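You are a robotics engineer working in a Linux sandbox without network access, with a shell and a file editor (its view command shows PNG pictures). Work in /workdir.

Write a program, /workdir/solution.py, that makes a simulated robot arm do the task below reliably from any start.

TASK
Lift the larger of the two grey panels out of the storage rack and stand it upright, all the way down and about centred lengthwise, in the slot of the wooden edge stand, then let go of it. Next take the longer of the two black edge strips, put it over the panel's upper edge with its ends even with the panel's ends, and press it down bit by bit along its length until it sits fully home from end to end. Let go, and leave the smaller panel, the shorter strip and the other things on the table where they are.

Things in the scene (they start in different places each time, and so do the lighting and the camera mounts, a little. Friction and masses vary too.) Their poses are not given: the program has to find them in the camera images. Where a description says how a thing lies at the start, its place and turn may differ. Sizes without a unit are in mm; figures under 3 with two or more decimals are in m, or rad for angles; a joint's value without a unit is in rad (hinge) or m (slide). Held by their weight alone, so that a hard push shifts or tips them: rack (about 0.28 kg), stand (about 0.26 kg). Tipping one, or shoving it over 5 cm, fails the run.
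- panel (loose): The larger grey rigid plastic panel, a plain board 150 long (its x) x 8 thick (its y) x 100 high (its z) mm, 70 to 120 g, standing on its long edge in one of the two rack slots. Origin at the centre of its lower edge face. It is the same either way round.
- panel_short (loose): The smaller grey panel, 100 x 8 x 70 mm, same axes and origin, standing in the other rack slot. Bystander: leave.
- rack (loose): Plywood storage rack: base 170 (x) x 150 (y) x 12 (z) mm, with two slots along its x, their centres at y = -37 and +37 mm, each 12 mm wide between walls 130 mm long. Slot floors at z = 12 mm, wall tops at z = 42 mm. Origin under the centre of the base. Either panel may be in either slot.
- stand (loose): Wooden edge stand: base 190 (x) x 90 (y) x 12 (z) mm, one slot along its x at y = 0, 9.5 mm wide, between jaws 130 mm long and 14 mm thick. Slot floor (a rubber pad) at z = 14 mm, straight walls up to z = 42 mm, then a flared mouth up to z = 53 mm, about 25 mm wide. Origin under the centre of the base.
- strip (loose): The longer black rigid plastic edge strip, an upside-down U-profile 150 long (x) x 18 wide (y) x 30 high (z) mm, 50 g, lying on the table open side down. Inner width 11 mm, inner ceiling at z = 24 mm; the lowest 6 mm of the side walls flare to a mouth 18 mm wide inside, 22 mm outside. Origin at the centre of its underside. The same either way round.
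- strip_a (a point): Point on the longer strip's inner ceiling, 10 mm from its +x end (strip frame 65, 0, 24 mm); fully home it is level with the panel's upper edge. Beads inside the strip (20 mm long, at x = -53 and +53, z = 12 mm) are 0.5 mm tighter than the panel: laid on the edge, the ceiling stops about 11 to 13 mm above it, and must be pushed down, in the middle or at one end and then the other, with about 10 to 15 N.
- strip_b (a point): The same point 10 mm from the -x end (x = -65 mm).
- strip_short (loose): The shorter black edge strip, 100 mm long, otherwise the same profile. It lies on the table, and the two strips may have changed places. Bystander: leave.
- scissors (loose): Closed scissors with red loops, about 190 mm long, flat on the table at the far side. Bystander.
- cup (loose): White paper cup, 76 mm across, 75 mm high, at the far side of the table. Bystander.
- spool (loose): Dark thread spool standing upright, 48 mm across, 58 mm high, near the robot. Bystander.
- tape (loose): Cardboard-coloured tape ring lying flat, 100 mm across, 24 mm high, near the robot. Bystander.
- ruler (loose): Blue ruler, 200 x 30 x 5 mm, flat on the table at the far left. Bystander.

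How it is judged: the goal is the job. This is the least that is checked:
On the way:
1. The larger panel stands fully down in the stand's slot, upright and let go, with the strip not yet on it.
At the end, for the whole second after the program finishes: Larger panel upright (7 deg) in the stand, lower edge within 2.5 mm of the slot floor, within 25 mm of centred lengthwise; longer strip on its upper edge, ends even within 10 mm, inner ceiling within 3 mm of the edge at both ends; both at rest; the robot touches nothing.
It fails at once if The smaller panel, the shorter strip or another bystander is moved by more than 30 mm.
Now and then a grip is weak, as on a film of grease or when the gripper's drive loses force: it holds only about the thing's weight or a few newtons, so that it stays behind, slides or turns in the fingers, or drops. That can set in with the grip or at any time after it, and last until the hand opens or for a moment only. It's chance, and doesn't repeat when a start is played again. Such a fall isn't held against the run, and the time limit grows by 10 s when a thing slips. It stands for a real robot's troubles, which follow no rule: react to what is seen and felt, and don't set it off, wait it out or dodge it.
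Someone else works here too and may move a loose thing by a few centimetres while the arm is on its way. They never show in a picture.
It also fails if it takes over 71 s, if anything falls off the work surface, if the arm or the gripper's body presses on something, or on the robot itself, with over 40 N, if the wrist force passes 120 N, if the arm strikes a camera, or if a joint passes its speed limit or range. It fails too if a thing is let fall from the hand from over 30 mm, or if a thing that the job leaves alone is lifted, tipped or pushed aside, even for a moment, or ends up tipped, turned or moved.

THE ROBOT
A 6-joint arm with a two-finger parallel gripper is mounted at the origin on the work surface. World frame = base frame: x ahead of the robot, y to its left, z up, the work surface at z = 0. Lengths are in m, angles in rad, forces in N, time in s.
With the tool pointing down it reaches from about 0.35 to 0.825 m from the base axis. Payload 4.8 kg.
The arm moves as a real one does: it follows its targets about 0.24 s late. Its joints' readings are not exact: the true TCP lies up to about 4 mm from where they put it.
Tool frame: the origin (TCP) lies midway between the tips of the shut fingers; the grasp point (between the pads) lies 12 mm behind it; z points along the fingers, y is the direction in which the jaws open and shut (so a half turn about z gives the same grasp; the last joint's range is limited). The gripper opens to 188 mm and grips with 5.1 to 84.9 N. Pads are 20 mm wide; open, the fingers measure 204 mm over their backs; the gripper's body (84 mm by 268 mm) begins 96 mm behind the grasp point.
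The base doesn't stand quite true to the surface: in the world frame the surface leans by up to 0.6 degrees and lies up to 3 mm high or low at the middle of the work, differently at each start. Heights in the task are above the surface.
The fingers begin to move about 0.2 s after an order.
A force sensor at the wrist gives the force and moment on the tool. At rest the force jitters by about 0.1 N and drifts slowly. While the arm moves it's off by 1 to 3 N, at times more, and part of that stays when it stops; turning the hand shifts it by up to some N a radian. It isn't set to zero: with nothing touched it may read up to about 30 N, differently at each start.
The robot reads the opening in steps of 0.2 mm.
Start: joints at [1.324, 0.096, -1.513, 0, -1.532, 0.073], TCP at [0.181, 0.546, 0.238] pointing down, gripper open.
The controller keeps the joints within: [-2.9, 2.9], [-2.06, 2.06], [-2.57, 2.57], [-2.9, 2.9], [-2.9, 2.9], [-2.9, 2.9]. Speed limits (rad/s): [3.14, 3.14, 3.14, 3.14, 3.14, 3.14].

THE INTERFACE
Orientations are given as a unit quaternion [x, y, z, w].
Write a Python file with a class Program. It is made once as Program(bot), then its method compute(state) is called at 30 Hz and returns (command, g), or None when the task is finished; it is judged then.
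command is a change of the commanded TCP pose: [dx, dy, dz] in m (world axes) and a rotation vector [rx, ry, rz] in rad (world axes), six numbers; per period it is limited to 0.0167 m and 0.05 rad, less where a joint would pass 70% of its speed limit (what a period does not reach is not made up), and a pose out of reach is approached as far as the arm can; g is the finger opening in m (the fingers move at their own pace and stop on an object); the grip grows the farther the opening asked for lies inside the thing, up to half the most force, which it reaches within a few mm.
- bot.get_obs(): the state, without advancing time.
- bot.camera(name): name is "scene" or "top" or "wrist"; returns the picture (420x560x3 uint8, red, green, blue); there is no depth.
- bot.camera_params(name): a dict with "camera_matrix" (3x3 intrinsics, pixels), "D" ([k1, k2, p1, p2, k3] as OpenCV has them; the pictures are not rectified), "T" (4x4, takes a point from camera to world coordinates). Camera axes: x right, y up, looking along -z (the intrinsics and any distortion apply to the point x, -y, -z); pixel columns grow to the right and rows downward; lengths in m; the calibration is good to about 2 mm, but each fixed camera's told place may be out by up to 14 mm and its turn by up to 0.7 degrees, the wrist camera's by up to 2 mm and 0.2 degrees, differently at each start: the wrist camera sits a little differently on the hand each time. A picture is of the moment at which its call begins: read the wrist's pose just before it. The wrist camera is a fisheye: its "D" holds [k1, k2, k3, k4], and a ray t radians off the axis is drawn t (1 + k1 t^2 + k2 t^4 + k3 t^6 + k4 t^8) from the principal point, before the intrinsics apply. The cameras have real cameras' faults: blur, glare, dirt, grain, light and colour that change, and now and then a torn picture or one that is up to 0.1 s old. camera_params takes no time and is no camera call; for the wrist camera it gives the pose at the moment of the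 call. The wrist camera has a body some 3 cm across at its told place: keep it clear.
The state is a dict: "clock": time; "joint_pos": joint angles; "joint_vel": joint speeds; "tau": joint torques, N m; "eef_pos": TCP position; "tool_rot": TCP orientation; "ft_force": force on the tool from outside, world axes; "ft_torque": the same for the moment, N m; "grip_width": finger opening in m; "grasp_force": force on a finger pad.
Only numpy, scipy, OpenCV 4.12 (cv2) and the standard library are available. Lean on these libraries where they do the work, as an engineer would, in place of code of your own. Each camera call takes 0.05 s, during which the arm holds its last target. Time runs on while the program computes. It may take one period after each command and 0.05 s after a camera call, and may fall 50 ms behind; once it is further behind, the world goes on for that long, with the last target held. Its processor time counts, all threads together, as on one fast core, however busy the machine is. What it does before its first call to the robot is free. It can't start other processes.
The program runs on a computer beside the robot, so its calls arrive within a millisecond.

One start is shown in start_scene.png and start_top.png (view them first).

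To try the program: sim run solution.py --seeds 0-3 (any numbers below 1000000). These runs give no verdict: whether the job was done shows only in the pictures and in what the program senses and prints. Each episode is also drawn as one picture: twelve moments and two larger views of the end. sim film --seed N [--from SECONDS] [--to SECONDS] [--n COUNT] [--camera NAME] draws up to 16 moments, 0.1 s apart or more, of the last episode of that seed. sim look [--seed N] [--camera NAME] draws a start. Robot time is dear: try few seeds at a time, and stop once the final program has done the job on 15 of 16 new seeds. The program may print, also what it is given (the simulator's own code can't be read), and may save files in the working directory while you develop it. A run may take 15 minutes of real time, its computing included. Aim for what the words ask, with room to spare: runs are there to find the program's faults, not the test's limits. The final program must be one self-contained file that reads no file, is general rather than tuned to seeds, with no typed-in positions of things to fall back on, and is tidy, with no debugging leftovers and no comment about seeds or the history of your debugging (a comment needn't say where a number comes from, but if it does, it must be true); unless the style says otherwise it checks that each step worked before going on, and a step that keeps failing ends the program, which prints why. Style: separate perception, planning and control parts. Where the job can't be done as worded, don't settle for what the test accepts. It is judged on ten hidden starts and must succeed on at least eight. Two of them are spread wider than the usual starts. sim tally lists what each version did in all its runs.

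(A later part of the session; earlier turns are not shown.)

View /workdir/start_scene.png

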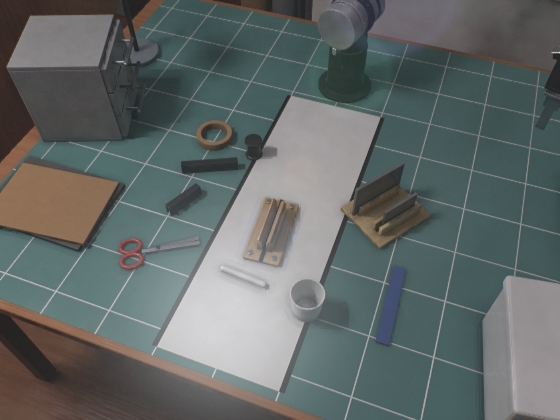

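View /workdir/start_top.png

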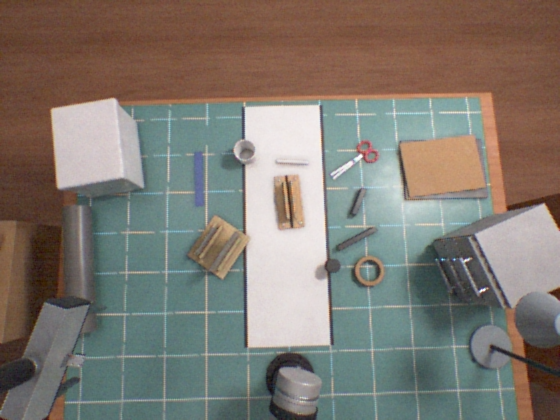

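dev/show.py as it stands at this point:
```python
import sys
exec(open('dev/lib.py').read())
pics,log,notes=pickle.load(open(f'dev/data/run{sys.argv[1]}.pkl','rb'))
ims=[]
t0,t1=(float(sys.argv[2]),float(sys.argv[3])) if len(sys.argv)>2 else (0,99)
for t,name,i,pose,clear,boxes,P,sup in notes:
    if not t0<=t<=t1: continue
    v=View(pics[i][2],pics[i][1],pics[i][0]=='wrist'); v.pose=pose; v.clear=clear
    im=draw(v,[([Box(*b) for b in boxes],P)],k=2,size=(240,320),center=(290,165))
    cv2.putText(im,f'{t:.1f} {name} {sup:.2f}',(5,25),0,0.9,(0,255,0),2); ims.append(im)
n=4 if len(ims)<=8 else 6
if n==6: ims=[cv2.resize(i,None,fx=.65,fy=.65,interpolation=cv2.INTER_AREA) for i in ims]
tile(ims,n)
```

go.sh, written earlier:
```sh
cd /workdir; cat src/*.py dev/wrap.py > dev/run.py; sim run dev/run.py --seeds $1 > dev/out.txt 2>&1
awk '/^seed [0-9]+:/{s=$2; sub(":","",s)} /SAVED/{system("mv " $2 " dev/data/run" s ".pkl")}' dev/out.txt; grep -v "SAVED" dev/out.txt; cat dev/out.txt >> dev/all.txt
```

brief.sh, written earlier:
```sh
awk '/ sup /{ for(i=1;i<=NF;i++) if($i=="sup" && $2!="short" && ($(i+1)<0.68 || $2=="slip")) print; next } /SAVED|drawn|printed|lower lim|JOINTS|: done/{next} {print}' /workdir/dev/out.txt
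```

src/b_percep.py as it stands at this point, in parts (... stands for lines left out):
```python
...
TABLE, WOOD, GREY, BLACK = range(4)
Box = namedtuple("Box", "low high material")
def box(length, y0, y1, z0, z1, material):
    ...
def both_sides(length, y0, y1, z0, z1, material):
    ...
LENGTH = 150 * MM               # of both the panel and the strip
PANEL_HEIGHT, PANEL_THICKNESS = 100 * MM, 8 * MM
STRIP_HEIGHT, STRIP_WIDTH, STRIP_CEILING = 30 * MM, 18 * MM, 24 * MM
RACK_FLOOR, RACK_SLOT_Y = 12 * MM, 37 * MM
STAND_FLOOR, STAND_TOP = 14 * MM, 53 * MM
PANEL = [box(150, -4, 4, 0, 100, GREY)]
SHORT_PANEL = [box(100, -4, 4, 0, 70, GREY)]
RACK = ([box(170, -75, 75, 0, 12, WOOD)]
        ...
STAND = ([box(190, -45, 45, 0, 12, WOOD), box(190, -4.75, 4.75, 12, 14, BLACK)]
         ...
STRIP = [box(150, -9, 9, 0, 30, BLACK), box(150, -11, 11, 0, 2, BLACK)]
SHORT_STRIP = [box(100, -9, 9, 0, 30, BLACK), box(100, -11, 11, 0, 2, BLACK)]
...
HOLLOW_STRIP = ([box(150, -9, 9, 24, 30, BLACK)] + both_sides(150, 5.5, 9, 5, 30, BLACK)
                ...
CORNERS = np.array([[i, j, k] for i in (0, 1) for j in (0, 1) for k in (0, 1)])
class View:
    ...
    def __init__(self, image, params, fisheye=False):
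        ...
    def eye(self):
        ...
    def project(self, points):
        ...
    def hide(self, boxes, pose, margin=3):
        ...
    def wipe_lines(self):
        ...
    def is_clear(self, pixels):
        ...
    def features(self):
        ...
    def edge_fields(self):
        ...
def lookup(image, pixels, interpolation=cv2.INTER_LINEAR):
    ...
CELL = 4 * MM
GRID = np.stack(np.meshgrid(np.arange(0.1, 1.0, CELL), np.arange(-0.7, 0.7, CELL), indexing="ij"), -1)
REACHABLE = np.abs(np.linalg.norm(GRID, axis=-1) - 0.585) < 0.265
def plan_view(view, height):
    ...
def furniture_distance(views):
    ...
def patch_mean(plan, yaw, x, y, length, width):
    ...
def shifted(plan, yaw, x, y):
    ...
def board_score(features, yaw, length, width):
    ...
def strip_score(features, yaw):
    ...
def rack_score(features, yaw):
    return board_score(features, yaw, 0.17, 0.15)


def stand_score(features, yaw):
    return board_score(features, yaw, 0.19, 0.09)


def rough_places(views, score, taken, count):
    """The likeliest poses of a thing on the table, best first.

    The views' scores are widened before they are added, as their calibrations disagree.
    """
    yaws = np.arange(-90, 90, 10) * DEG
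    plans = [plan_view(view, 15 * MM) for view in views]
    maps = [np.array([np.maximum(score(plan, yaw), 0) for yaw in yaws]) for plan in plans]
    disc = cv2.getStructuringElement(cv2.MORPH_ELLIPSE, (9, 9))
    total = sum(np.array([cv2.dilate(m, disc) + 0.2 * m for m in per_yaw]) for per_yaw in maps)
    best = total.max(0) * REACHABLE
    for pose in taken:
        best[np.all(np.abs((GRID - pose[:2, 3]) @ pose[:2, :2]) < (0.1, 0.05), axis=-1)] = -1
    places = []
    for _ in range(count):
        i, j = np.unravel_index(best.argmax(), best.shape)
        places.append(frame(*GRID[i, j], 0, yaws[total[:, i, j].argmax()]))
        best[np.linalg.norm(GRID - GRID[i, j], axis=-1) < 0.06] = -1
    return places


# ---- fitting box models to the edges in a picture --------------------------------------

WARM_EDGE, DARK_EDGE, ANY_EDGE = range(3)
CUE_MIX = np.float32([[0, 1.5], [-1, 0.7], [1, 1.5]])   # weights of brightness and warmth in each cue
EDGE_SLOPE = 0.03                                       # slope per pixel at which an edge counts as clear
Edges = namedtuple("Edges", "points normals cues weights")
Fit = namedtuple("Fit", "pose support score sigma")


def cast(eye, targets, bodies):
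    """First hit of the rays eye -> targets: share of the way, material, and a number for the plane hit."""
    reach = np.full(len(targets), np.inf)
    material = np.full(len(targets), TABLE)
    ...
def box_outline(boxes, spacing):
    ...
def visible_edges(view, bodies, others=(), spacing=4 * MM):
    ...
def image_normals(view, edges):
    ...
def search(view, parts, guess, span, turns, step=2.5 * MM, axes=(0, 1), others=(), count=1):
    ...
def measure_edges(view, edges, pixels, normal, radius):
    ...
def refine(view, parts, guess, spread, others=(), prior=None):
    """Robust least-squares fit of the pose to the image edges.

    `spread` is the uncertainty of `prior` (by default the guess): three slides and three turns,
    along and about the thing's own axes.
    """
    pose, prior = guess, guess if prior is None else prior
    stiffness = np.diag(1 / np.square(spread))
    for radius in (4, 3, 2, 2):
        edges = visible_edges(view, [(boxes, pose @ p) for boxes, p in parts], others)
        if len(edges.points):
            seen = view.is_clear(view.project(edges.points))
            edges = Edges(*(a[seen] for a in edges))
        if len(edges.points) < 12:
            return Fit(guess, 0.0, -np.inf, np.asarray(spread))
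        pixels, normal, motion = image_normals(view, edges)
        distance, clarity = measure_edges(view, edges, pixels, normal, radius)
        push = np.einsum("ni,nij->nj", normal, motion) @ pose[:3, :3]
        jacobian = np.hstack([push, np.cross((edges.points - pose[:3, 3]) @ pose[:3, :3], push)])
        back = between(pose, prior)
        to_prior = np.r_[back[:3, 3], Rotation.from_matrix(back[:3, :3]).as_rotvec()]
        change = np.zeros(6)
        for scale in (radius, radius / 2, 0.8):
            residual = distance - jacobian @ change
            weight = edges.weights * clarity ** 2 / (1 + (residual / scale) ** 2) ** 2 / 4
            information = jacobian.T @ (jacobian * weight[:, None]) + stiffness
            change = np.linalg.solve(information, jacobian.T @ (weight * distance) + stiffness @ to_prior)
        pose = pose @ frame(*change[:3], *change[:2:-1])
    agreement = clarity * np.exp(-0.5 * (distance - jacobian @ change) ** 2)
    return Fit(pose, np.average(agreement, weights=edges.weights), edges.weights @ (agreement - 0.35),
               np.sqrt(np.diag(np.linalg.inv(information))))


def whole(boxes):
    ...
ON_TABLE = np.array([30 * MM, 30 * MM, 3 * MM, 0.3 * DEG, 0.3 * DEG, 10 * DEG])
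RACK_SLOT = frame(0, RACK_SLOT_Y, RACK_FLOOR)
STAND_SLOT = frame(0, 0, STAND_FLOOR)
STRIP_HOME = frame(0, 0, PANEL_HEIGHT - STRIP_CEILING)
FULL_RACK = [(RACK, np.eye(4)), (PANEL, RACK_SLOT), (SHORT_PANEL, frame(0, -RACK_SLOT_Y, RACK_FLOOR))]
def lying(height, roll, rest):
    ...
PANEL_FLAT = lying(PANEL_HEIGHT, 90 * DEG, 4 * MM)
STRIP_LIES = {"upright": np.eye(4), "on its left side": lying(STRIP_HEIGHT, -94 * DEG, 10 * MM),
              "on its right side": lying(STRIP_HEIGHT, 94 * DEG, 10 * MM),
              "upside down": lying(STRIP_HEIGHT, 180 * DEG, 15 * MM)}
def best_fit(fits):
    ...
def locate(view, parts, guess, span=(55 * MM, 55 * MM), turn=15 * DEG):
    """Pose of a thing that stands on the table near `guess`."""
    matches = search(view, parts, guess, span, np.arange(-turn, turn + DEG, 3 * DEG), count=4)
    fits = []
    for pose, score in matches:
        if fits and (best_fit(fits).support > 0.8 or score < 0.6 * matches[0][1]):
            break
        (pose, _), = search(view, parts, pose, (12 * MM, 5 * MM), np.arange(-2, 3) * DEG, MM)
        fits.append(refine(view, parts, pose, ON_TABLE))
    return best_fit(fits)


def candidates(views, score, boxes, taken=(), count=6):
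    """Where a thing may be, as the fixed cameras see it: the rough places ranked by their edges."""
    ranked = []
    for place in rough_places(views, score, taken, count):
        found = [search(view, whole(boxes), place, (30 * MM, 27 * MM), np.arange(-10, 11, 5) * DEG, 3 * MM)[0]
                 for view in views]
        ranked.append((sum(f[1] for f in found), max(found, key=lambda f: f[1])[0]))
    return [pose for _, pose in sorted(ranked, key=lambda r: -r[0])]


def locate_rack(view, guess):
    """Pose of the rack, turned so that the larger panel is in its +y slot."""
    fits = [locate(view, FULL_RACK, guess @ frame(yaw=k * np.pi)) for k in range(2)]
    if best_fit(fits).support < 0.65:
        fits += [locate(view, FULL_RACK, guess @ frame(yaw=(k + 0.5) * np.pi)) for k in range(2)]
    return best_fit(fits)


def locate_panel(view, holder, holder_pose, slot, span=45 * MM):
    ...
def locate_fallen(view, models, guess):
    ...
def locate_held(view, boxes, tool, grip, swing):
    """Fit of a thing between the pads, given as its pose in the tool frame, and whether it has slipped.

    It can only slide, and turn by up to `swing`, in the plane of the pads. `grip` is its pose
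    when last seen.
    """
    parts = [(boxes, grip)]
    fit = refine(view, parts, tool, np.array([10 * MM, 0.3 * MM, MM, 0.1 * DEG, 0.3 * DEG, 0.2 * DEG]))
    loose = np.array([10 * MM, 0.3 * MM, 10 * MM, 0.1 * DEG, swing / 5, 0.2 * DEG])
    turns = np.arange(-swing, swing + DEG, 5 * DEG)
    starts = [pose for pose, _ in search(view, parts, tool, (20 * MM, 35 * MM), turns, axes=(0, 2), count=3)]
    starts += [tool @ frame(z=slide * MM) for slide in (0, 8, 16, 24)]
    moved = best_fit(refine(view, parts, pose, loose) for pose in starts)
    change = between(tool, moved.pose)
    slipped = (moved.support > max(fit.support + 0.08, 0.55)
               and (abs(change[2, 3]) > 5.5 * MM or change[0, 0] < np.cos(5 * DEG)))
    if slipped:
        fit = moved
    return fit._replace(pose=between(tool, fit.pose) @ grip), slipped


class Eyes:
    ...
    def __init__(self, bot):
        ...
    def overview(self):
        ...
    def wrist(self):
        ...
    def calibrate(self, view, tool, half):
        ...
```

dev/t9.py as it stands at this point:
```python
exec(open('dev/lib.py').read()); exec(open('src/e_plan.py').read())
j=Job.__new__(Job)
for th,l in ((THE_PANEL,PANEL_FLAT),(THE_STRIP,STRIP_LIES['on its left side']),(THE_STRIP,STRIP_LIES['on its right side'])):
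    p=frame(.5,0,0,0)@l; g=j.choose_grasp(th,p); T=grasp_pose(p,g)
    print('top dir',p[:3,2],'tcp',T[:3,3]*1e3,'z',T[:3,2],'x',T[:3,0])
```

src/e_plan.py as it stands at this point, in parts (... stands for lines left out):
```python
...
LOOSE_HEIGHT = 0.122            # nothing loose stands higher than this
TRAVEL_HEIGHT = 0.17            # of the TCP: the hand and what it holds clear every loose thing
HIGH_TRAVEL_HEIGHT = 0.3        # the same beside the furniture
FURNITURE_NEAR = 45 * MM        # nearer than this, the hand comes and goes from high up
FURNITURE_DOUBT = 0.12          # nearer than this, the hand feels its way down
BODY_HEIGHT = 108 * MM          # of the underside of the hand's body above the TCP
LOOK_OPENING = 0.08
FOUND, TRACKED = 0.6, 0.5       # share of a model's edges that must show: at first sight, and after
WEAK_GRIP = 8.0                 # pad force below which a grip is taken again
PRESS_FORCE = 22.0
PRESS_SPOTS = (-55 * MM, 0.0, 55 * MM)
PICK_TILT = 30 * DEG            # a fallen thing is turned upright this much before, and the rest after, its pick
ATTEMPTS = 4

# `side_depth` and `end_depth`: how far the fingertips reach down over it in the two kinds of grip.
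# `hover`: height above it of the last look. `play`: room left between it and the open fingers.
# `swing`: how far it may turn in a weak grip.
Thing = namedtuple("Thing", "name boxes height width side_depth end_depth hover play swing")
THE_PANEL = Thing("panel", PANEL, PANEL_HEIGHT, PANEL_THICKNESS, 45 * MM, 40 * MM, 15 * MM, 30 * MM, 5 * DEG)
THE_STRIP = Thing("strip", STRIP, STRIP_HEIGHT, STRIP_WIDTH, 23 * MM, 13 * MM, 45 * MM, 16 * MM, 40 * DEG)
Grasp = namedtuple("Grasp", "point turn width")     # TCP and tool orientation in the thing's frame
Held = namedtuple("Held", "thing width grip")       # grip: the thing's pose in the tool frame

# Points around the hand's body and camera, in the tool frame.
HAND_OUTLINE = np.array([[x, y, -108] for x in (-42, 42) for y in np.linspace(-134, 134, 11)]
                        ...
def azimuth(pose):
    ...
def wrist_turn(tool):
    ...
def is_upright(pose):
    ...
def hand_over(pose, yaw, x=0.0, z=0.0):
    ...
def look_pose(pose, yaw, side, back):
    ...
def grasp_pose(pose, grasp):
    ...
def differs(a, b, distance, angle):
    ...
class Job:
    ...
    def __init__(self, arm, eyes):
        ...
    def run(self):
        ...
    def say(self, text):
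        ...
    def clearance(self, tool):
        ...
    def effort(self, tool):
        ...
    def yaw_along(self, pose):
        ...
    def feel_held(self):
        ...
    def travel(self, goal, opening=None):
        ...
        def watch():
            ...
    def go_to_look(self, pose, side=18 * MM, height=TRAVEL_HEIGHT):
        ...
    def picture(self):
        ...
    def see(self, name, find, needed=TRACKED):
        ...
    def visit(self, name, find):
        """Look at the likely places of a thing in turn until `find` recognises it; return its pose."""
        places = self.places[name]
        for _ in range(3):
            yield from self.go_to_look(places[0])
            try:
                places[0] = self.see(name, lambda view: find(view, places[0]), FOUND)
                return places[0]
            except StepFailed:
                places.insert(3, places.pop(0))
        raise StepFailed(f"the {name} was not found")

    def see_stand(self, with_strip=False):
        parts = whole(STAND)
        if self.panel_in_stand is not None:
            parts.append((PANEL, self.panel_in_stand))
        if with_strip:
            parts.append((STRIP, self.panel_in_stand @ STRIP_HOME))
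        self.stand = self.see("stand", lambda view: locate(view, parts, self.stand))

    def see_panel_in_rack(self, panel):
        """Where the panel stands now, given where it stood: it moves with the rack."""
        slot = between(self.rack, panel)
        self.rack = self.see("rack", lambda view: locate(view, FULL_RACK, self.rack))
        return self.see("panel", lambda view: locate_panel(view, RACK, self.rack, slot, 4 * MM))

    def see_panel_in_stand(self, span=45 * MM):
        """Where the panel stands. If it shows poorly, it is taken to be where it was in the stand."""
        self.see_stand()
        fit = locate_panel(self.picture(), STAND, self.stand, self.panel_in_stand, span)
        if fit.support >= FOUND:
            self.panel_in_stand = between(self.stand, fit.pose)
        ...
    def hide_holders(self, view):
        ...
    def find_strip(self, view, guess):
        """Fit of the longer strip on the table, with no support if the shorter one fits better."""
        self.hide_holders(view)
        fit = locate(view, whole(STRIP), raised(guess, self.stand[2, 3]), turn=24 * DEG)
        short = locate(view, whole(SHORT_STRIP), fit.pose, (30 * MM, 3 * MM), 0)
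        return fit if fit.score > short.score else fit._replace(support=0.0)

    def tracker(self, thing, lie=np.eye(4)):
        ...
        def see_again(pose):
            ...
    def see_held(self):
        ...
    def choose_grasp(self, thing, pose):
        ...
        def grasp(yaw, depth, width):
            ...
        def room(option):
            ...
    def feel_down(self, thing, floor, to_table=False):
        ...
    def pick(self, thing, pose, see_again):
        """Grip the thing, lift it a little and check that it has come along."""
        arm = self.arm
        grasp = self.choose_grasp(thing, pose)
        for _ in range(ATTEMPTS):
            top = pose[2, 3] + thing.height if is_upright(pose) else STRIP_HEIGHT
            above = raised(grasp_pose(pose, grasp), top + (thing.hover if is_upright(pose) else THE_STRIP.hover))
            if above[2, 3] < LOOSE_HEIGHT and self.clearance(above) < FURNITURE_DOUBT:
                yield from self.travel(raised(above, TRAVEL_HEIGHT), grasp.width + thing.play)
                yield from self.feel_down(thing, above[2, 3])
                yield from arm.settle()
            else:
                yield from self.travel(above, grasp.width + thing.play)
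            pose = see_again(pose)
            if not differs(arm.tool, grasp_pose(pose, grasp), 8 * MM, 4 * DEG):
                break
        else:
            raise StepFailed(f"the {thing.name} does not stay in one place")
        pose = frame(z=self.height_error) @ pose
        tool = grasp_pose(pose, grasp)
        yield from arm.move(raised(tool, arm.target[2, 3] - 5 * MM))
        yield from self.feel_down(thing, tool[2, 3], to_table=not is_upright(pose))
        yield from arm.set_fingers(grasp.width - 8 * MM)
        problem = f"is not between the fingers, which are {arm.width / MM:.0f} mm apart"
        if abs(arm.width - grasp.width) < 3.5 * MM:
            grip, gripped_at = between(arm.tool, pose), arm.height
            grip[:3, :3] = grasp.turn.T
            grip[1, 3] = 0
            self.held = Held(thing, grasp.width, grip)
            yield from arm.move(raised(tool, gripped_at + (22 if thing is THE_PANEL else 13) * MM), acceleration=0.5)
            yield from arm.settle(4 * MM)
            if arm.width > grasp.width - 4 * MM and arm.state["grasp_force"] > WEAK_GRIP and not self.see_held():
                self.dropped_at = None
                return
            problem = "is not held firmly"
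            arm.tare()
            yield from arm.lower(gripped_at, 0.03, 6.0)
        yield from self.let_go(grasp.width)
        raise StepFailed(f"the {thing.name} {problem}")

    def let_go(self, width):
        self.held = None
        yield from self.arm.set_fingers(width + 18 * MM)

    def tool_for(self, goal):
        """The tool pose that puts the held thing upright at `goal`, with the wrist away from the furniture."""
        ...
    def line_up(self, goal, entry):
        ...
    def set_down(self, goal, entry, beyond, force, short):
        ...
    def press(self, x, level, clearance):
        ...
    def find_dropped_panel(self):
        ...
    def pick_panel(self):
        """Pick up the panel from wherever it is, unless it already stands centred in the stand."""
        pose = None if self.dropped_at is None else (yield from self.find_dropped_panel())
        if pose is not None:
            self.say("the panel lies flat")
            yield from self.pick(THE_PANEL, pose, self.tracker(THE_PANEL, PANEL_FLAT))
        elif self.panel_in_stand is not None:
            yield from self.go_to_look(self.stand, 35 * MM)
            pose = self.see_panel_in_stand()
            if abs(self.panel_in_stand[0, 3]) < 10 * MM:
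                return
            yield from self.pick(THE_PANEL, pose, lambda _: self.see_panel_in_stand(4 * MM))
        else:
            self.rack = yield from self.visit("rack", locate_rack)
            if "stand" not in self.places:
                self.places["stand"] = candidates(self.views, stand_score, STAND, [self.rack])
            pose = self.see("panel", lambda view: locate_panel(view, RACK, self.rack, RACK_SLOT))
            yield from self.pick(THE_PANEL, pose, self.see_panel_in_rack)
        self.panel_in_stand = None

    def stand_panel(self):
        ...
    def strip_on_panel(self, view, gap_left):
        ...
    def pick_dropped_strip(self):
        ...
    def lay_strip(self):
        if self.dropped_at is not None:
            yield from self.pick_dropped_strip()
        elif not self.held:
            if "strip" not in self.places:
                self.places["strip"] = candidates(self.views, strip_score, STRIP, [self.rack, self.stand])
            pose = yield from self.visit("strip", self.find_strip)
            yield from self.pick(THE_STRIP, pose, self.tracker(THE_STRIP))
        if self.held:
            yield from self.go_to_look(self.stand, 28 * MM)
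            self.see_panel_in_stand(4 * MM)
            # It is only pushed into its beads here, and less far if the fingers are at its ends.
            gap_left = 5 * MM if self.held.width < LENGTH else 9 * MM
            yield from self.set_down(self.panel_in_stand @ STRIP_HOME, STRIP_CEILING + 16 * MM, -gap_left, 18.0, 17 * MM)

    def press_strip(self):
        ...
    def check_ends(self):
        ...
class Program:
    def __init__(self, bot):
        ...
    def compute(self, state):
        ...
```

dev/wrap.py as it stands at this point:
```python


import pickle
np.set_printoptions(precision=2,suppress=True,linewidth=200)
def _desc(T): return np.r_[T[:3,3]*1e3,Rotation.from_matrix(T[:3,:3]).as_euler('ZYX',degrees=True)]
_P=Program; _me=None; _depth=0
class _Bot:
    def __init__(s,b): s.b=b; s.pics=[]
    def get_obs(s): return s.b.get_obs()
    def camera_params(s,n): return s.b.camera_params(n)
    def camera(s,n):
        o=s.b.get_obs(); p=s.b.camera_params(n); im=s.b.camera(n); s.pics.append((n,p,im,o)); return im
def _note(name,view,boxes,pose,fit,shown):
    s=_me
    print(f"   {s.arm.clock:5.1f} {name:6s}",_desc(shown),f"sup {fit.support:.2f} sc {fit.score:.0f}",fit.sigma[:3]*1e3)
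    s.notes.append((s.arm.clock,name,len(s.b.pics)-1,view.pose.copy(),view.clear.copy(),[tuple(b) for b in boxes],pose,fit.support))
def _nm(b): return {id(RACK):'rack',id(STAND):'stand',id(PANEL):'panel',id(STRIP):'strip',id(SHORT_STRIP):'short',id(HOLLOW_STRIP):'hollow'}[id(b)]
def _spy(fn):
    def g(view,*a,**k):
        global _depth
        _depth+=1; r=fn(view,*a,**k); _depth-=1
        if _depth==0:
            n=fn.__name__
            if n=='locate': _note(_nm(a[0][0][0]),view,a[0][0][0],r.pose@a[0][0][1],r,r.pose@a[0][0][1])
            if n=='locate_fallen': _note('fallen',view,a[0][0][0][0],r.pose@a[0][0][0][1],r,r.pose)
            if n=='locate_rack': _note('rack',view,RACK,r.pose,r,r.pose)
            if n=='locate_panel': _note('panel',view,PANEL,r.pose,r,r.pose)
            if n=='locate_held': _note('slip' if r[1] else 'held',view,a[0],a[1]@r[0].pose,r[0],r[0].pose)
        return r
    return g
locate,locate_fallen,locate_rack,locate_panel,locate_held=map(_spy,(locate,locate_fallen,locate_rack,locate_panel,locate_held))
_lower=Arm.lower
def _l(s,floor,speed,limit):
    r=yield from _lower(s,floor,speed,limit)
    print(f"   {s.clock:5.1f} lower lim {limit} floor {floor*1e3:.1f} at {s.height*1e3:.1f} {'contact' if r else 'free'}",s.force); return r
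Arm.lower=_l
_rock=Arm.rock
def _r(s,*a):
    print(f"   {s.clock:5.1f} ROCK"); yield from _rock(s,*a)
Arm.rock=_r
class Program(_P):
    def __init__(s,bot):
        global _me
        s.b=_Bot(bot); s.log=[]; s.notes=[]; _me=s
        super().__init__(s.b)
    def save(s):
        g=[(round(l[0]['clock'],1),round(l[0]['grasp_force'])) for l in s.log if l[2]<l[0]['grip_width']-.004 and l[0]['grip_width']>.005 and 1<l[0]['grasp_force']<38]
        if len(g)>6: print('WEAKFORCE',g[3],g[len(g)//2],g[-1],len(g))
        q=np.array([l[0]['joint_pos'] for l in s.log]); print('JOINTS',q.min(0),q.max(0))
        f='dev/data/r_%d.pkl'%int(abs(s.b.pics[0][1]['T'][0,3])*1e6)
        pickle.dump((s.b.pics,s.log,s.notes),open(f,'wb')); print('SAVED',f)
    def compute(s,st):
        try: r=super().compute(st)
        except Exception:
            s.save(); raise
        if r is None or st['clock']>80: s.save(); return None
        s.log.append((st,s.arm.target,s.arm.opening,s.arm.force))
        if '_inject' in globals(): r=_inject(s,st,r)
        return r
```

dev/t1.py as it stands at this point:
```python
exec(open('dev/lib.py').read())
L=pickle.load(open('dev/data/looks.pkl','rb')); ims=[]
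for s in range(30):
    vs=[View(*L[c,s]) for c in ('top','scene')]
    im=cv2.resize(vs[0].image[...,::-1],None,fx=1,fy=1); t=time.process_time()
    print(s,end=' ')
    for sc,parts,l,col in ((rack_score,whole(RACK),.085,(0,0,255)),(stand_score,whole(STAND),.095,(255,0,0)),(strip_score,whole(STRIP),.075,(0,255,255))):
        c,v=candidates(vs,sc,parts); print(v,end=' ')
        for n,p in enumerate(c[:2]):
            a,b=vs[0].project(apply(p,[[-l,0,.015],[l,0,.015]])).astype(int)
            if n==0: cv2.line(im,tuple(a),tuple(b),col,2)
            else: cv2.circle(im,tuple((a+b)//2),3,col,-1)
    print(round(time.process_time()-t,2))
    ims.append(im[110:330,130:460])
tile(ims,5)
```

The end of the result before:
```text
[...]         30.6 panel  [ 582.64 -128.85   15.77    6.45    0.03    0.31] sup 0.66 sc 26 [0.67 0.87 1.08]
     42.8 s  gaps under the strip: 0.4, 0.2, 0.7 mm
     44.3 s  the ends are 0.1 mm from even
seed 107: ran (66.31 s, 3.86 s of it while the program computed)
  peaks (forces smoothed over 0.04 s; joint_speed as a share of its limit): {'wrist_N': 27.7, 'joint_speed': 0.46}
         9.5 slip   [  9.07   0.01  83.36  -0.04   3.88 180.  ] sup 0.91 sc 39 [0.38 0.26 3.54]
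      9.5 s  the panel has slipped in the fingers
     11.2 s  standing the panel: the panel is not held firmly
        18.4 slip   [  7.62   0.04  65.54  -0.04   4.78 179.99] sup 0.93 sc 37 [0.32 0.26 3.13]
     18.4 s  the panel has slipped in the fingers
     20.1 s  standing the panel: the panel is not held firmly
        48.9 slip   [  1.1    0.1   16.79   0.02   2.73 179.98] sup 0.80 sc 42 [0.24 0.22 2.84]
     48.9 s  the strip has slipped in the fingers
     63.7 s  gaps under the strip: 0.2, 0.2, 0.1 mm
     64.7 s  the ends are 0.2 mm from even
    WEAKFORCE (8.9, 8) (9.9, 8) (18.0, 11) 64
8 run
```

```bash
cd /workdir; awk '/^seed 103:/,/^seed 104:/' dev/out.txt | head -48; awk '/^seed 107:/,/JOINTS/' dev/out.txt | head -32; python3 dev/show.py 103 18 30; cp $(ls -t pics/film_*_103.png | head -1) dev/m2.png
```

View /workdir/dev/m.png

View /workdir/dev/m2.png

```text
seed 103: ran (54.28 s, 2.26 s of it while the program computed)
  peaks (forces smoothed over 0.04 s; joint_speed as a share of its limit): {'wrist_N': 27.31, 'joint_speed': 0.39}; upsets: ['stand was moved 18 mm at 3.0 s']
  printed:
         4.3 rack   [ 603.43  152.79   -0.16 -163.94   -0.18    0.03] sup 0.80 sc 173 [0.28 0.22 0.71]
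         4.3 panel  [ 614.75  116.79   11.69 -164.06   -0.17    0.51] sup 0.87 sc 72 [0.64 0.4  0.91]
         6.5 rack   [ 603.57  153.01   -0.37 -164.1    -0.24    0.01] sup 0.85 sc 170 [0.31 0.2  0.63]
         6.5 panel  [ 614.09  117.     11.31 -164.23   -0.22    0.29] sup 0.91 sc 47 [0.75 0.65 1.48]
         8.0 lower lim 8.0 floor 66.3 at 67.8 free [ 0.22 -0.19 -0.06]
         9.3 held   [  0.31  -0.06  55.15 179.99   0.   179.99] sup 0.96 sc 36 [0.34 0.19 0.95]
        11.5 stand  [532.52 -51.69  -3.63  -9.94   0.     0.03] sup 0.91 sc 91 [0.44 0.26 1.33]
        11.5 held   [   0.3    -0.02   55.2  -180.      0.01  179.99] sup 0.93 sc 34 [0.39 0.19 0.95]
        12.7 held   [  0.54  -0.1   55.25 180.     0.01 179.98] sup 0.95 sc 35 [0.34 0.19 0.95]
        12.7 stand  [532.4  -51.6   -3.98 -10.06   0.01   0.04] sup 0.96 sc 78 [0.35 0.23 1.39]
        15.2 lower lim 7.0 floor 55.3 at 67.5 contact [-0.51  0.52 14.83]
        17.2 stand  [532.39 -51.75  -3.11  -9.95  -0.13   0.08] sup 0.86 sc 144 [0.34 0.21 0.98]
        17.2 panel  [532.94 -51.87  12.28 -10.17  -0.09  -0.02] sup 0.88 sc 55 [0.71 0.84 1.07]
        19.3 lower lim 22.0 floor 98.9 at 113.6 contact [-3.11  1.09 26.09]
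     19.8 s  standing the panel: done
        21.7 strip  [631.84  90.39  -3.11  15.75   0.     0.  ] sup 0.89 sc 25 [1.07 0.51 3.  ]
        21.7 short  [651.5   95.91  -3.11  15.93   0.     0.  ] sup 0.89 sc 16 [1.76 0.56 3.  ]
        23.3 strip  [633.68  94.07  -2.06  16.39  -0.01   0.06] sup 0.64 sc 30 [0.56 0.28 2.75]
        24.1 lower lim 8.0 floor 7.7 at 42.8 contact [ 0.13  0.16 16.57]
     24.1 s  laying the strip: the hand met something on its way down to the strip
        26.0 strip  [632.48  88.98  -3.11  15.77   0.     0.  ] sup 0.88 sc 26 [1.   0.35 3.  ]
        26.0 short  [656.52  95.77  -3.11  15.62   0.     0.01] sup 0.86 sc 18 [1.   0.42 3.  ]
        29.1 strip  [639.25  93.72  -1.43  15.6    0.    -0.06] sup 0.55 sc 23 [0.79 0.55 1.97]
        30.5 lower lim 8.0 floor 18.3 at 19.8 free [-0.01  0.07 -0.96]
     31.7 s  laying the strip: the strip is not between the fingers, which are 142 mm apart
        35.2 strip  [632.29  88.95  -3.11  15.93  -0.     0.01] sup 0.87 sc 26 [1.02 0.36 3.  ]
        35.2 short  [656.32  95.8   -3.11  15.82  -0.     0.01] sup 0.84 sc 18 [1.03 0.43 3.  ]
        38.3 strip  [628.45  90.8   -1.27  15.48   0.01  -0.06] sup 0.55 sc 23 [0.77 0.71 2.52]
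        39.6 lower lim 8.0 floor 18.5 at 19.8 free [-0.3  -0.13 -0.62]
     40.8 s  laying the strip: the strip is not between the fingers, which are 142 mm apart
        44.3 strip  [635.75  89.78  -3.11  16.01   0.     0.01] sup 0.84 sc 25 [1.17 0.35 3.  ]
        44.3 short  [657.42  95.99  -3.12  15.96   0.     0.02] sup 0.82 sc 18 [1.02 0.42 3.  ]
        47.5 strip  [618.34  92.77  -3.24  15.87   0.01   0.04] sup 0.71 sc 40 [0.75 0.49 1.64]
        49.4 strip  [617.25  92.39  -3.46  15.78   0.     0.06] sup 0.73 sc 42 [0.98 0.57 2.21]
        50.8 lower lim 8.0 floor 16.3 at 17.6 free [ 0.16  0.02 -0.07]
     52.0 s  laying the strip: the strip is not between the fingers, which are 142 mm apart
     53.0 s  giving up: laying the strip failed 4 times
    JOINTS [-0.08 -0.11 -1.86 -0.01 -1.53 -0.11] [ 1.32  0.4  -1.42  0.   -1.15  1.51]
    SAVED dev/data/r_361495.pkl
seed 104: ran (45.43 s, 2.96 s of it while the program computed)
seed 107: ran (66.31 s, 3.86 s of it while the program computed)
  peaks (forces smoothed over 0.04 s; joint_speed as a share of its limit): {'wrist_N': 27.7, 'joint_speed': 0.46}
  printed:
         3.7 rack   [450.21 343.77   1.3  -13.69  -0.23   0.04] sup 0.83 sc 160 [0.31 0.22 0.74]
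         3.7 panel  [462.04 379.1   13.38 -13.6   -0.23   0.08] sup 0.89 sc 38 [0.79 0.88 1.49]
         5.8 rack   [450.76 344.27   1.7  -13.56  -0.24   0.21] sup 0.79 sc 132 [0.31 0.25 0.72]
         5.8 panel  [461.89 379.55  13.81 -13.68  -0.25   0.18] sup 0.75 sc 46 [0.75 0.48 1.48]
         8.2 lower lim 8.0 floor 68.8 at 69.6 free [-0.28 -0.38  0.06]
         9.5 slip   [  9.07   0.01  83.36  -0.04   3.88 180.  ] sup 0.91 sc 39 [0.38 0.26 3.54]
      9.5 s  the panel has slipped in the fingers
        10.7 lower lim 6.0 floor 68.9 at 69.6 free [-0.22 -0.15  1.37]
     11.2 s  standing the panel: the panel is not held firmly
        13.1 rack   [450.28 344.17   3.09 -13.56  -0.25  -0.34] sup 0.74 sc 136 [0.29 0.23 0.76]
        13.1 panel  [460.98 379.82  14.89 -13.51  -0.25  -0.46] sup 0.89 sc 42 [0.8  0.92 1.49]
        14.7 rack   [450.52 344.52   3.04 -13.62  -0.31  -0.45] sup 0.78 sc 128 [0.29 0.26 0.79]
        14.7 panel  [461.56 380.14  14.65 -13.49  -0.3   -0.44] sup 0.88 sc 61 [0.75 0.35 1.48]
        17.1 lower lim 8.0 floor 69.6 at 70.4 free [ 0.   -0.32  0.35]
        18.4 slip   [  7.62   0.04  65.54  -0.04   4.78 179.99] sup 0.93 sc 37 [0.32 0.26 3.13]
     18.4 s  the panel has slipped in the fingers
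        19.5 lower lim 6.0 floor 69.7 at 71.8 free [-0.01 -0.82  6.51]
     20.1 s  standing the panel: the panel is not held firmly
        21.9 rack   [450.34 344.08   3.16 -13.37  -0.26  -0.39] sup 0.80 sc 157 [0.29 0.21 0.72]
        21.9 panel  [461.1  379.75  14.94 -13.39  -0.26  -0.44] sup 0.91 sc 43 [0.79 0.91 1.48]
        23.7 rack   [450.58 344.37   2.81 -13.48  -0.33  -0.49] sup 0.77 sc 125 [0.29 0.27 0.82]
        23.7 panel  [461.56 380.02  14.43 -13.18  -0.32  -0.48] sup 0.86 sc 58 [0.75 0.36 1.48]
        26.0 lower lim 8.0 floor 69.4 at 70.2 free [-0.46  0.13 -0.17]
        27.3 held   [  0.76  -0.16  55.33  -0.08  -0.02 179.98] sup 0.90 sc 32 [0.35 0.19 0.97]
        30.6 stand  [ 601.53 -115.66   -1.02   -2.8    -0.01   -0.14] sup 0.89 sc 118 [0.36 0.22 1.14]
        30.6 held   [ -0.3   -0.22  55.49  -0.11  -0.03 179.97] sup 0.95 sc 34 [0.34 0.19 0.96]
        31.9 held   [ -0.38  -0.21  55.59  -0.11  -0.04 179.96] sup 0.92 sc 33 [0.34 0.19 0.97]
        31.9 stand  [ 601.19 -116.01   -0.56   -2.72   -0.02   -0.14] sup 0.92 sc 68 [0.42 0.24 1.4 ]
        34.2 lower lim 7.0 floor 59.0 at 72.6 contact [-0.41  0.74 10.88]
```

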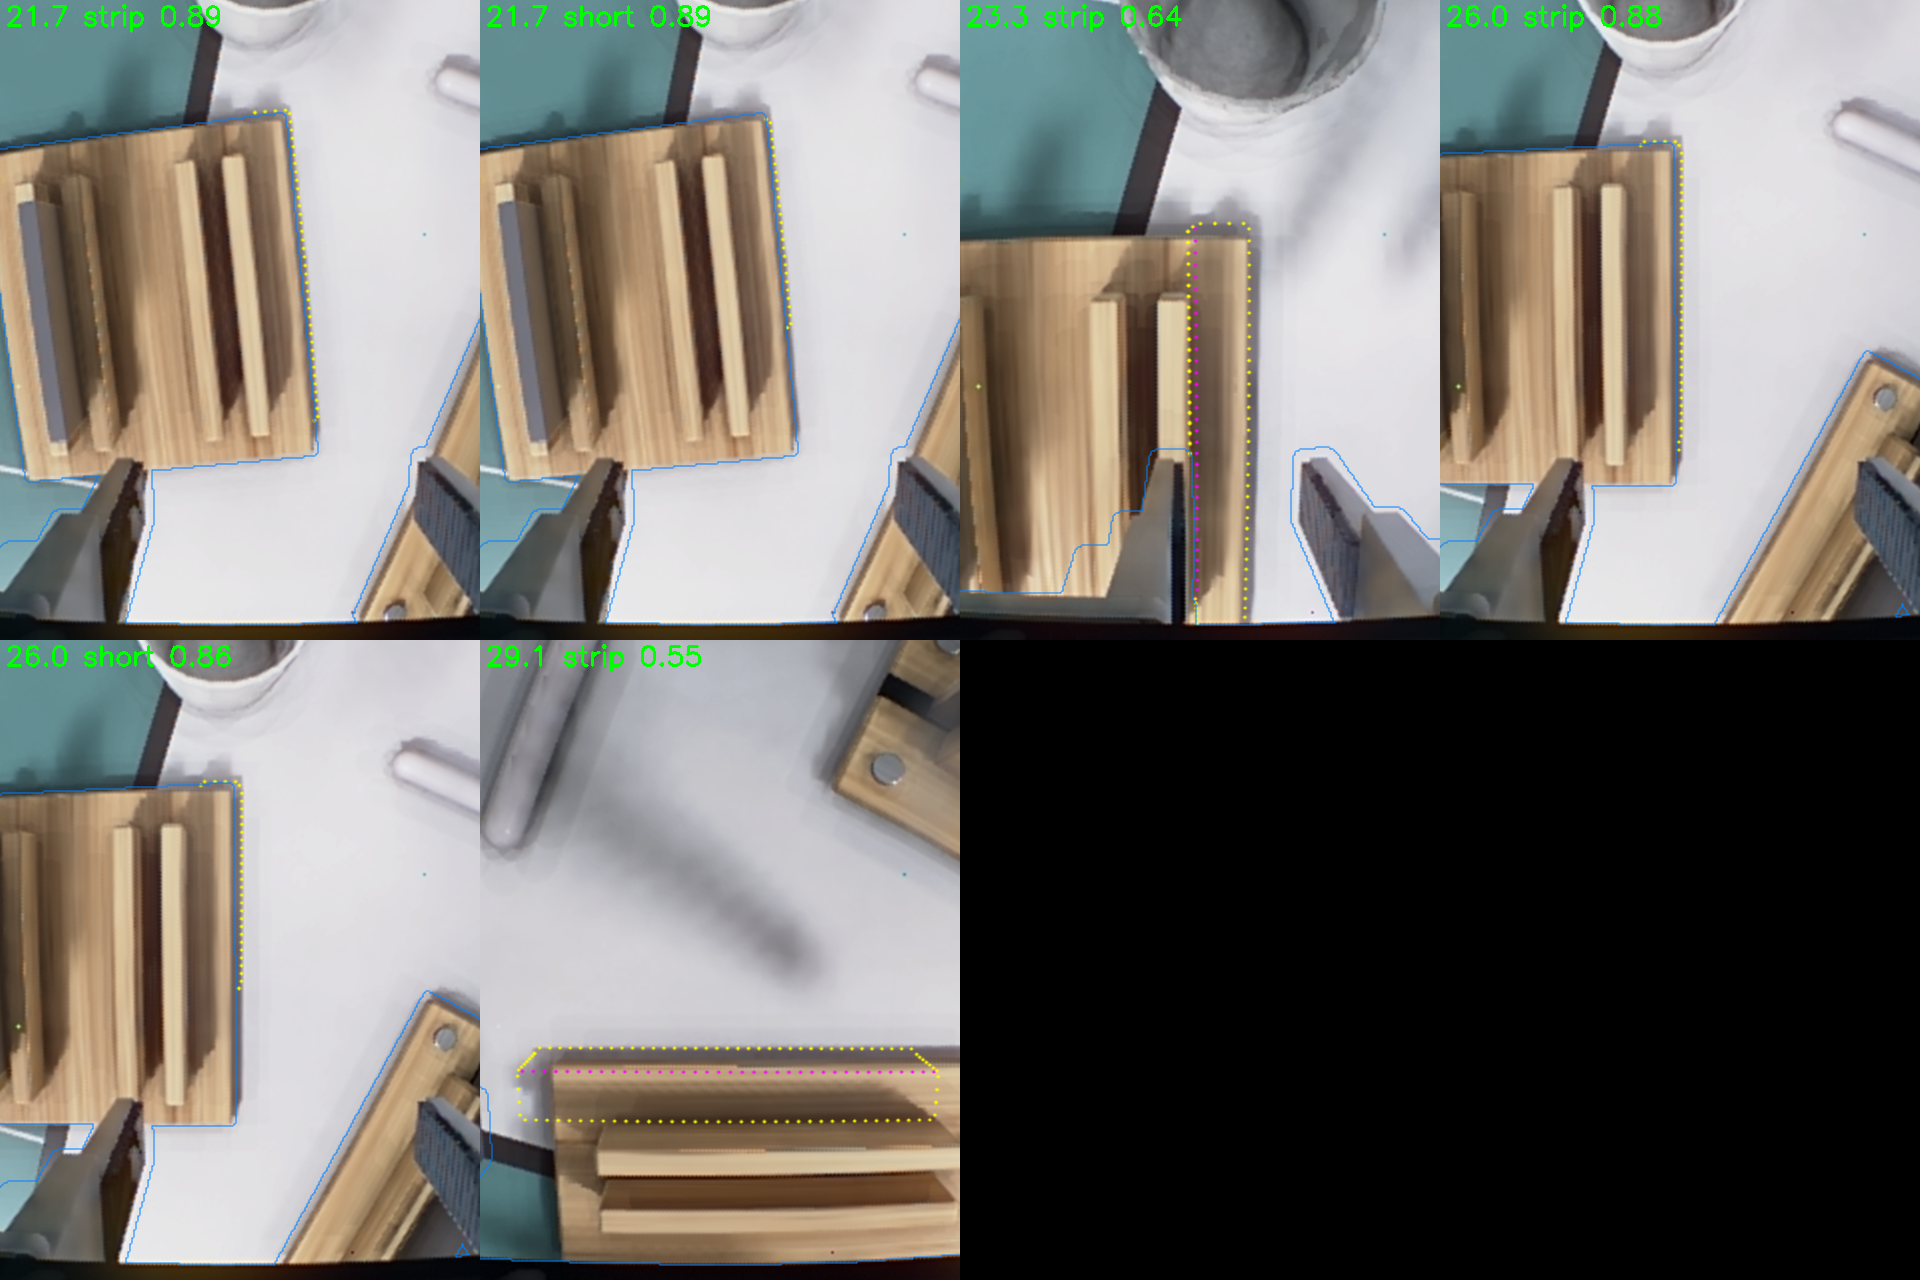

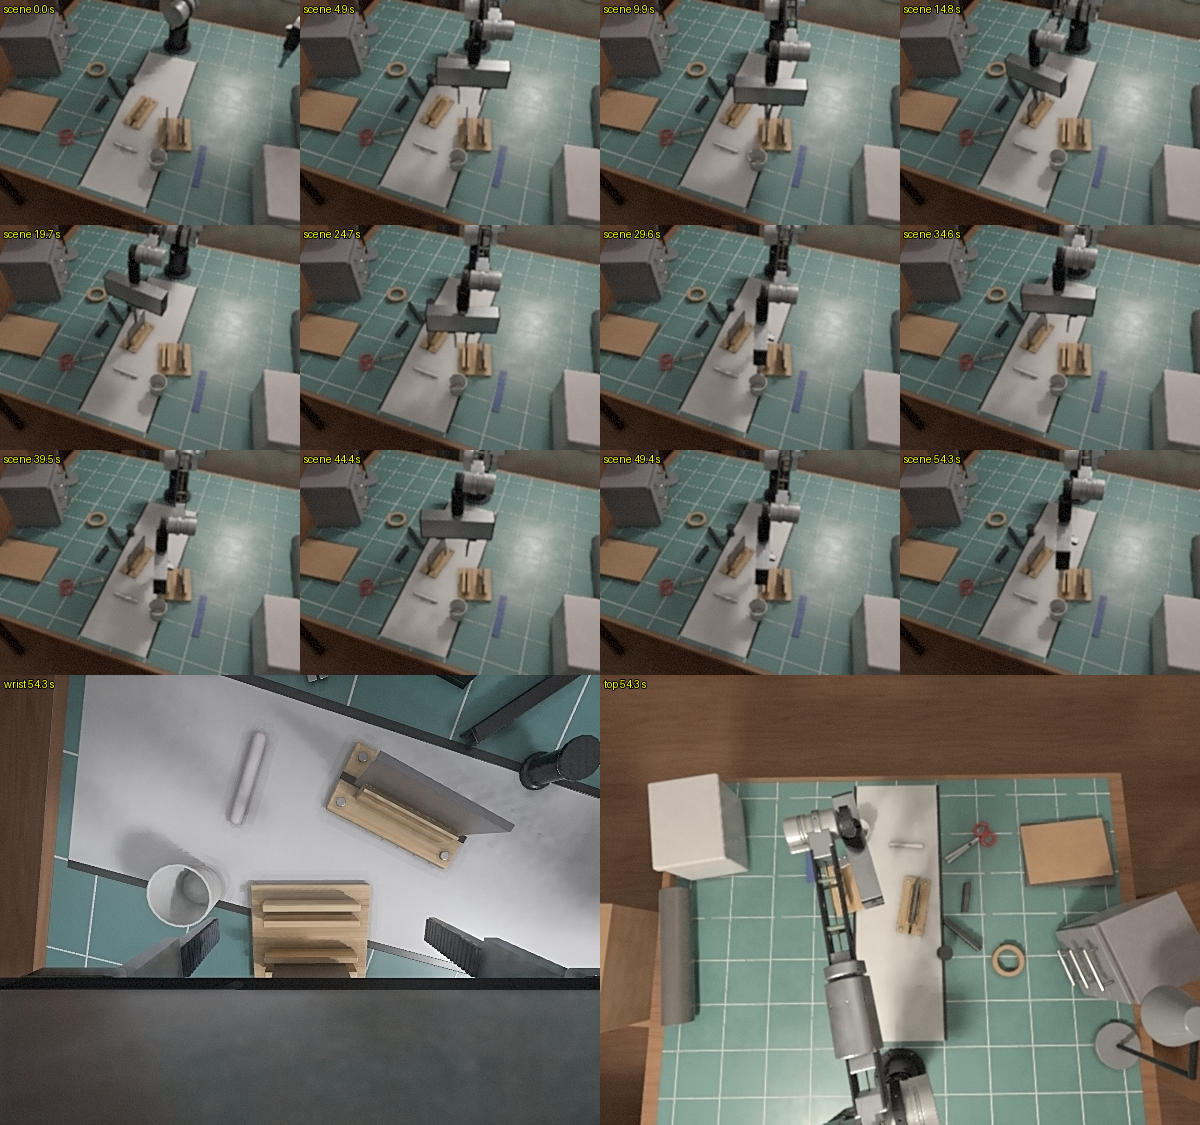

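```bash
cd /workdir; python3 - <<'E'
def rep(a,b):
    global s
    assert s.count(a)>=1,a
    s=s.replace(a,b)
s=open('src/b_percep.py').read()
rep('''Fit = namedtuple("Fit", "pose support score sigma")''','''# `seen`: share of the model's edges not masked out. `support`: share of those found in the picture.
Fit = namedtuple("Fit", "pose seen support score")''')
rep('''        if len(edges.points):
            seen = view.is_clear(view.project(edges.points))
            edges = Edges(*(a[seen] for a in edges))
        if len(edges.points) < 12:
            return Fit(guess, 0.0, -np.inf, np.asarray(spread))
''','''        seen = view.is_clear(view.project(edges.points)) if len(edges.points) else []
        if np.sum(seen) < 12:
            return Fit(guess, 0.0, 0.0, -np.inf)
        edges = Edges(*(a[seen] for a in edges))
''')
rep('''    return Fit(pose, np.average(agreement, weights=edges.weights), edges.weights @ (agreement - 0.35),
               np.sqrt(np.diag(np.linalg.inv(information))))''','''    return Fit(pose, seen.mean(), np.average(agreement, weights=edges.weights), edges.weights @ (agreement - 0.35))''')
rep("def rough_places(views, score, taken, count):","def rough_places(views, score, count):")
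rep('''    for pose in taken:
        best[np.all(np.abs((GRID - pose[:2, 3]) @ pose[:2, :2]) < (0.1, 0.05), axis=-1)] = -1
''','')
a=s.index("def candidates("); b=s.index("def locate_rack")
s=s[:a]+'''def candidates(views, score, boxes, taken=()):
    """Where a thing may be, as the fixed cameras see it: the rough places ranked by their edges.

    Places on the `taken` things, (boxes, pose) pairs whose first box is their base, come last.
    """
    ranked = []
    for place in rough_places(views, score, 5 + 2 * len(taken)):
        found = [search(view, whole(boxes), place, (30 * MM, 27 * MM), np.arange(-10, 11, 5) * DEG, 3 * MM)[0]
                 for view in views]
        pose = max(found, key=lambda match: match[1])[0]
        free = all(np.any(np.abs(between(at, pose)[:2, 3]) > other[0].high[:2] + 5 * MM) for other, at in taken)
        ranked.append((free, sum(match[1] for match in found), pose))
    return [pose for _, _, pose in sorted(ranked, key=lambda entry: entry[:2], reverse=True)]


'''+s[b:]
rep("    turns = np.arange(-swing, swing + DEG, 5 * DEG)\n","    steps = round(swing / (5 * DEG))\n    turns = np.arange(-steps, steps + 1) * 5 * DEG\n")
rep("if fits and (best_fit(fits).support > 0.8 or","if fits and (best_fit(fits).support > 0.8 and best_fit(fits).seen > 0.5 or")
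open('src/b_percep.py','w').write(s)

s=open('src/e_plan.py').read()
rep("30 * MM, 5 * DEG)","30 * MM, 2 * DEG)")
rep("STAND, [self.rack])","STAND, [(RACK, self.rack)])")
rep('''                self.places["strip"] = candidates(self.views, strip_score, STRIP, [self.rack, self.stand])''','''                taken = [(RACK, self.rack), (STAND, self.stand)]
                self.places["strip"] = candidates(self.views, strip_score, STRIP, taken)''')
rep("return fit if fit.score > short.score else","return fit if fit.seen > 0.65 and fit.score > short.score else")
rep("with no support if the shorter one fits better.","with no support if it is largely hidden or too short.")
a=s.index("        yield from self.feel_down(thing, tool[2, 3], to_table"); b=s.index("    def let_go")
s=s[:a]+'''        for _ in range(3):
            yield from self.feel_down(thing, tool[2, 3], to_table=not is_upright(pose))
            if (yield from self.grip(thing, pose, grasp)):
                self.dropped_at = None
                return
        raise StepFailed(f"the {thing.name} cannot be held")

    def grip(self, thing, pose, grasp):
        """Shut the fingers and lift a little. If the thing is not held firmly, put it back and return False."""
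        arm = self.arm
        yield from arm.set_fingers(grasp.width - 8 * MM)
        if abs(arm.width - grasp.width) > 3.5 * MM:
            found = arm.width
            yield from self.let_go(grasp.width)
            raise StepFailed(f"the {thing.name} is not between the fingers, which stop {found / MM:.0f} mm apart")
        grip, gripped_at = between(arm.tool, pose), arm.height
        grip[:3, :3], grip[1, 3] = grasp.turn.T, 0      # the pads square and centre it
        self.held = Held(thing, grasp.width, grip)
        yield from arm.move(raised(arm.target, gripped_at + (22 if thing is THE_PANEL else 13) * MM), acceleration=0.5)
        yield from arm.settle(4 * MM)
        if arm.width > grasp.width - 4 * MM and arm.state["grasp_force"] > WEAK_GRIP and not self.see_held():
            return True
        self.say(f"the {thing.name} is not held firmly: putting it back")
        arm.tare()
        yield from arm.lower(gripped_at, 0.035, 6.0)
        yield from self.let_go(grasp.width)
        return False

'''+s[b:]
rep('''        """Grip the thing, lift it a little and check that it has come along."""''','''        """Bring the open fingers around the thing, with a last look on the way, and grip it."""''')
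open('src/e_plan.py','w').write(s)
s=open('dev/wrap.py').read()
rep(",fit.sigma[:3]*1e3)",",f'seen {fit.seen:.2f}')")
open('dev/wrap.py','w').write(s)
E
cat > dev/t1.py <<'E'
exec(open('dev/lib.py').read())
import os
for f in sorted(glob.glob('dev/data/run*.pkl')):
    pics,log,notes=pickle.load(open(f,'rb'))
    get=lambda n:[x[6] for x in notes if x[1]==n and x[7]>.7]
    if not get('rack') or not get('stand') or not get('strip'): continue
    rack,stand,strip=get('rack')[0],get('stand')[0],get('strip')[0]
    vs=[View(p[2],p[1]) for p in pics[:2]]
    d=lambda c,p:[int(np.linalg.norm(x[:2,3]-p[:2,3])*1e3) for x in c[:3]]
    t=time.process_time()
    print(f[12:-4],d(candidates(vs,rack_score,RACK),rack),d(candidates(vs,stand_score,STAND,[(RACK,rack)]),stand),d(candidates(vs,strip_score,STRIP,[(RACK,rack),(STAND,stand)]),strip),round(time.process_time()-t,1))
E
python3 dev/t1.py; bash dev/go.sh 103,108-114 >/dev/null; bash dev/brief.sh
```

```text
0 [21, 851, 366] [20, 483, 518] [4, 115, 535] 2.5
10 [13, 835, 217] [15, 619, 649] [18, 193, 519] 2.0
100 [5, 779, 42] [6, 480, 527] [7, 121, 194] 1.9
101 [8, 873, 23] [5, 629, 386] [3, 110, 5] 2.5
102 [9, 855, 243] [19, 619, 454] [4, 81, 200] 2.5
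103 [13, 679, 241] [39, 469, 317] [340, 328, 389] 2.5
104 [6, 887, 274] [16, 569, 31] [16, 165, 95] 2.0
105 [21, 799, 375] [51, 6, 58] [19, 21, 149] 3.0
106 [10, 810, 392] [6, 25, 378] [10, 64, 143] 3.1
107 [19, 20, 895] [14, 383, 35] [19, 122, 125] 3.0
11 [14, 956, 27] [14, 545, 569] [12, 130, 236] 2.4
18 [18, 802, 30] [20, 639, 537] [10, 72, 35] 2.0
19 [16, 858, 392] [10, 435, 209] [11, 720, 248] 2.0
2 [11, 851, 20] [28, 493, 528] [14, 106, 148] 3.0
20 [8, 728, 324] [31, 420, 246] [17, 217, 391] 2.8
3 [12, 914, 386] [32, 517, 557] [9, 244, 25] 2.1
4 [22, 24, 894] [10, 341, 256] [10, 314, 257] 2.0
5 [11, 859, 432] [10, 436, 342] [6, 196, 23] 1.8
6 [3, 915, 312] [5, 623, 408] [5, 133, 86] 1.9
7 [17, 755, 307] [18, 414, 305] [2, 131, 442] 2.2
9 [8, 814, 366] [26, 434, 195] [14, 149, 115] 1.8
seed 103: ran (50.33 s, 2.63 s of it while the program computed)
  peaks (forces smoothed over 0.04 s; joint_speed as a share of its limit): {'wrist_N': 28.03, 'joint_speed': 0.53}; upsets: ['stand was moved 18 mm at 3.0 s']
      9.4 s  the panel is not held firmly: putting it back
     29.7 s  the strip is not held firmly: putting it back
        35.1 held   [ -0.27  -0.09   7.47  -0.01  -0.02 179.98] sup 0.65 sc 19 seen 0.43
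     47.3 s  gaps under the strip: 1.0, 0.2, 0.5 mm
     48.8 s  the ends are 2.2 mm from even
    WEAKFORCE (8.8, 4) (10.2, 4) (30.4, 6) 92
seed 108: ran (43.23 s, 2.37 s of it while the program computed)
  peaks (forces smoothed over 0.04 s; joint_speed as a share of its limit): {'wrist_N': 26.99, 'joint_speed': 0.22}; upsets: ['stand was moved 27 mm at 4.6 s']
        28.2 slip   [   0.03   -0.     13.57   -0.01    1.21 -180.  ] sup 0.96 sc 40 seen 0.44
     28.2 s  the strip has slipped in the fingers
     40.3 s  gaps under the strip: 1.1, 0.2, 0.8 mm
     41.7 s  the ends are 0.2 mm from even
seed 109: ran (48.65 s, 2.48 s of it while the program computed)
  peaks (forces smoothed over 0.04 s; joint_speed as a share of its limit): {'wrist_N': 29.12, 'joint_speed': 0.41}
     46.1 s  gaps under the strip: -0.1, 0.2, 0.4 mm
     47.2 s  the ends are 0.3 mm from even
seed 110: ran (68.78 s, 3.01 s of it while the program computed)
  peaks (forces smoothed over 0.04 s; joint_speed as a share of its limit): {'wrist_N': 31.47, 'joint_speed': 0.4}
        16.1 ROCK
        17.8 ROCK
     19.2 s  standing the panel: the panel jammed 29 mm short
        23.5 ROCK
     64.4 s  gaps under the strip: -0.5, 0.3, 0.8 mm
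     67.2 s  the ends are 0.3 mm from even
seed 111: ran (46.18 s, 2.8 s of it while the program computed)
  peaks (forces smoothed over 0.04 s; joint_speed as a share of its limit): {'wrist_N': 31.09, 'joint_speed': 0.38}
        28.4 slip   [ -0.35   0.15  15.31   0.02   0.5  179.99] sup 0.97 sc 42 seen 0.45
     28.4 s  the strip has slipped in the fingers
     43.2 s  gaps under the strip: 0.0, 0.2, 0.3 mm
     44.7 s  the ends are 1.2 mm from even
    WEAKFORCE (8.0, 14) (11.1, 13) (14.4, 13) 185
seed 112: ran (53.52 s, 2.5 s of it while the program computed)
  peaks (forces smoothed over 0.04 s; joint_speed as a share of its limit): {'wrist_N': 28.21, 'joint_speed': 0.4}
        21.5 strip  [ 629.53 -167.83   -1.2    -5.45    0.      0.  ] sup 0.65 sc 45 seen 1.00
        23.1 strip  [ 629.36 -168.53   -0.58   -5.48    0.01   -0.  ] sup 0.64 sc 37 seen 0.94
     24.2 s  laying the strip: the hand met something on its way down to the strip
     49.1 s  gaps under the strip: -0.4, 0.3, 0.7 mm
     52.0 s  the ends are 1.2 mm from even
seed 113: ran (44.83 s, 2.99 s of it while the program computed)
  peaks (forces smoothed over 0.04 s; joint_speed as a share of its limit): {'wrist_N': 29.1, 'joint_speed': 0.23}
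     41.7 s  gaps under the strip: 1.2, 0.3, 0.2 mm
     43.3 s  the ends are 0.2 mm from even
    WEAKFORCE (9.4, 16) (12.7, 16) (16.2, 16) 198
seed 114: ran (51.0 s, 2.63 s of it while the program computed)
  peaks (forces smoothed over 0.04 s; joint_speed as a share of its limit): {'wrist_N': 26.68, 'joint_speed': 0.36}
     30.0 s  the strip is not held firmly: putting it back
        35.8 held   [ -0.39  -0.32   7.49  -0.11  -0.04 179.99] sup 0.52 sc 11 seen 0.43
     47.9 s  gaps under the strip: 0.2, 0.2, 0.5 mm
     49.5 s  the ends are 0.5 mm from even
    WEAKFORCE (29.4, 3) (30.1, 3) (32.8, 4) 46
8 run
```

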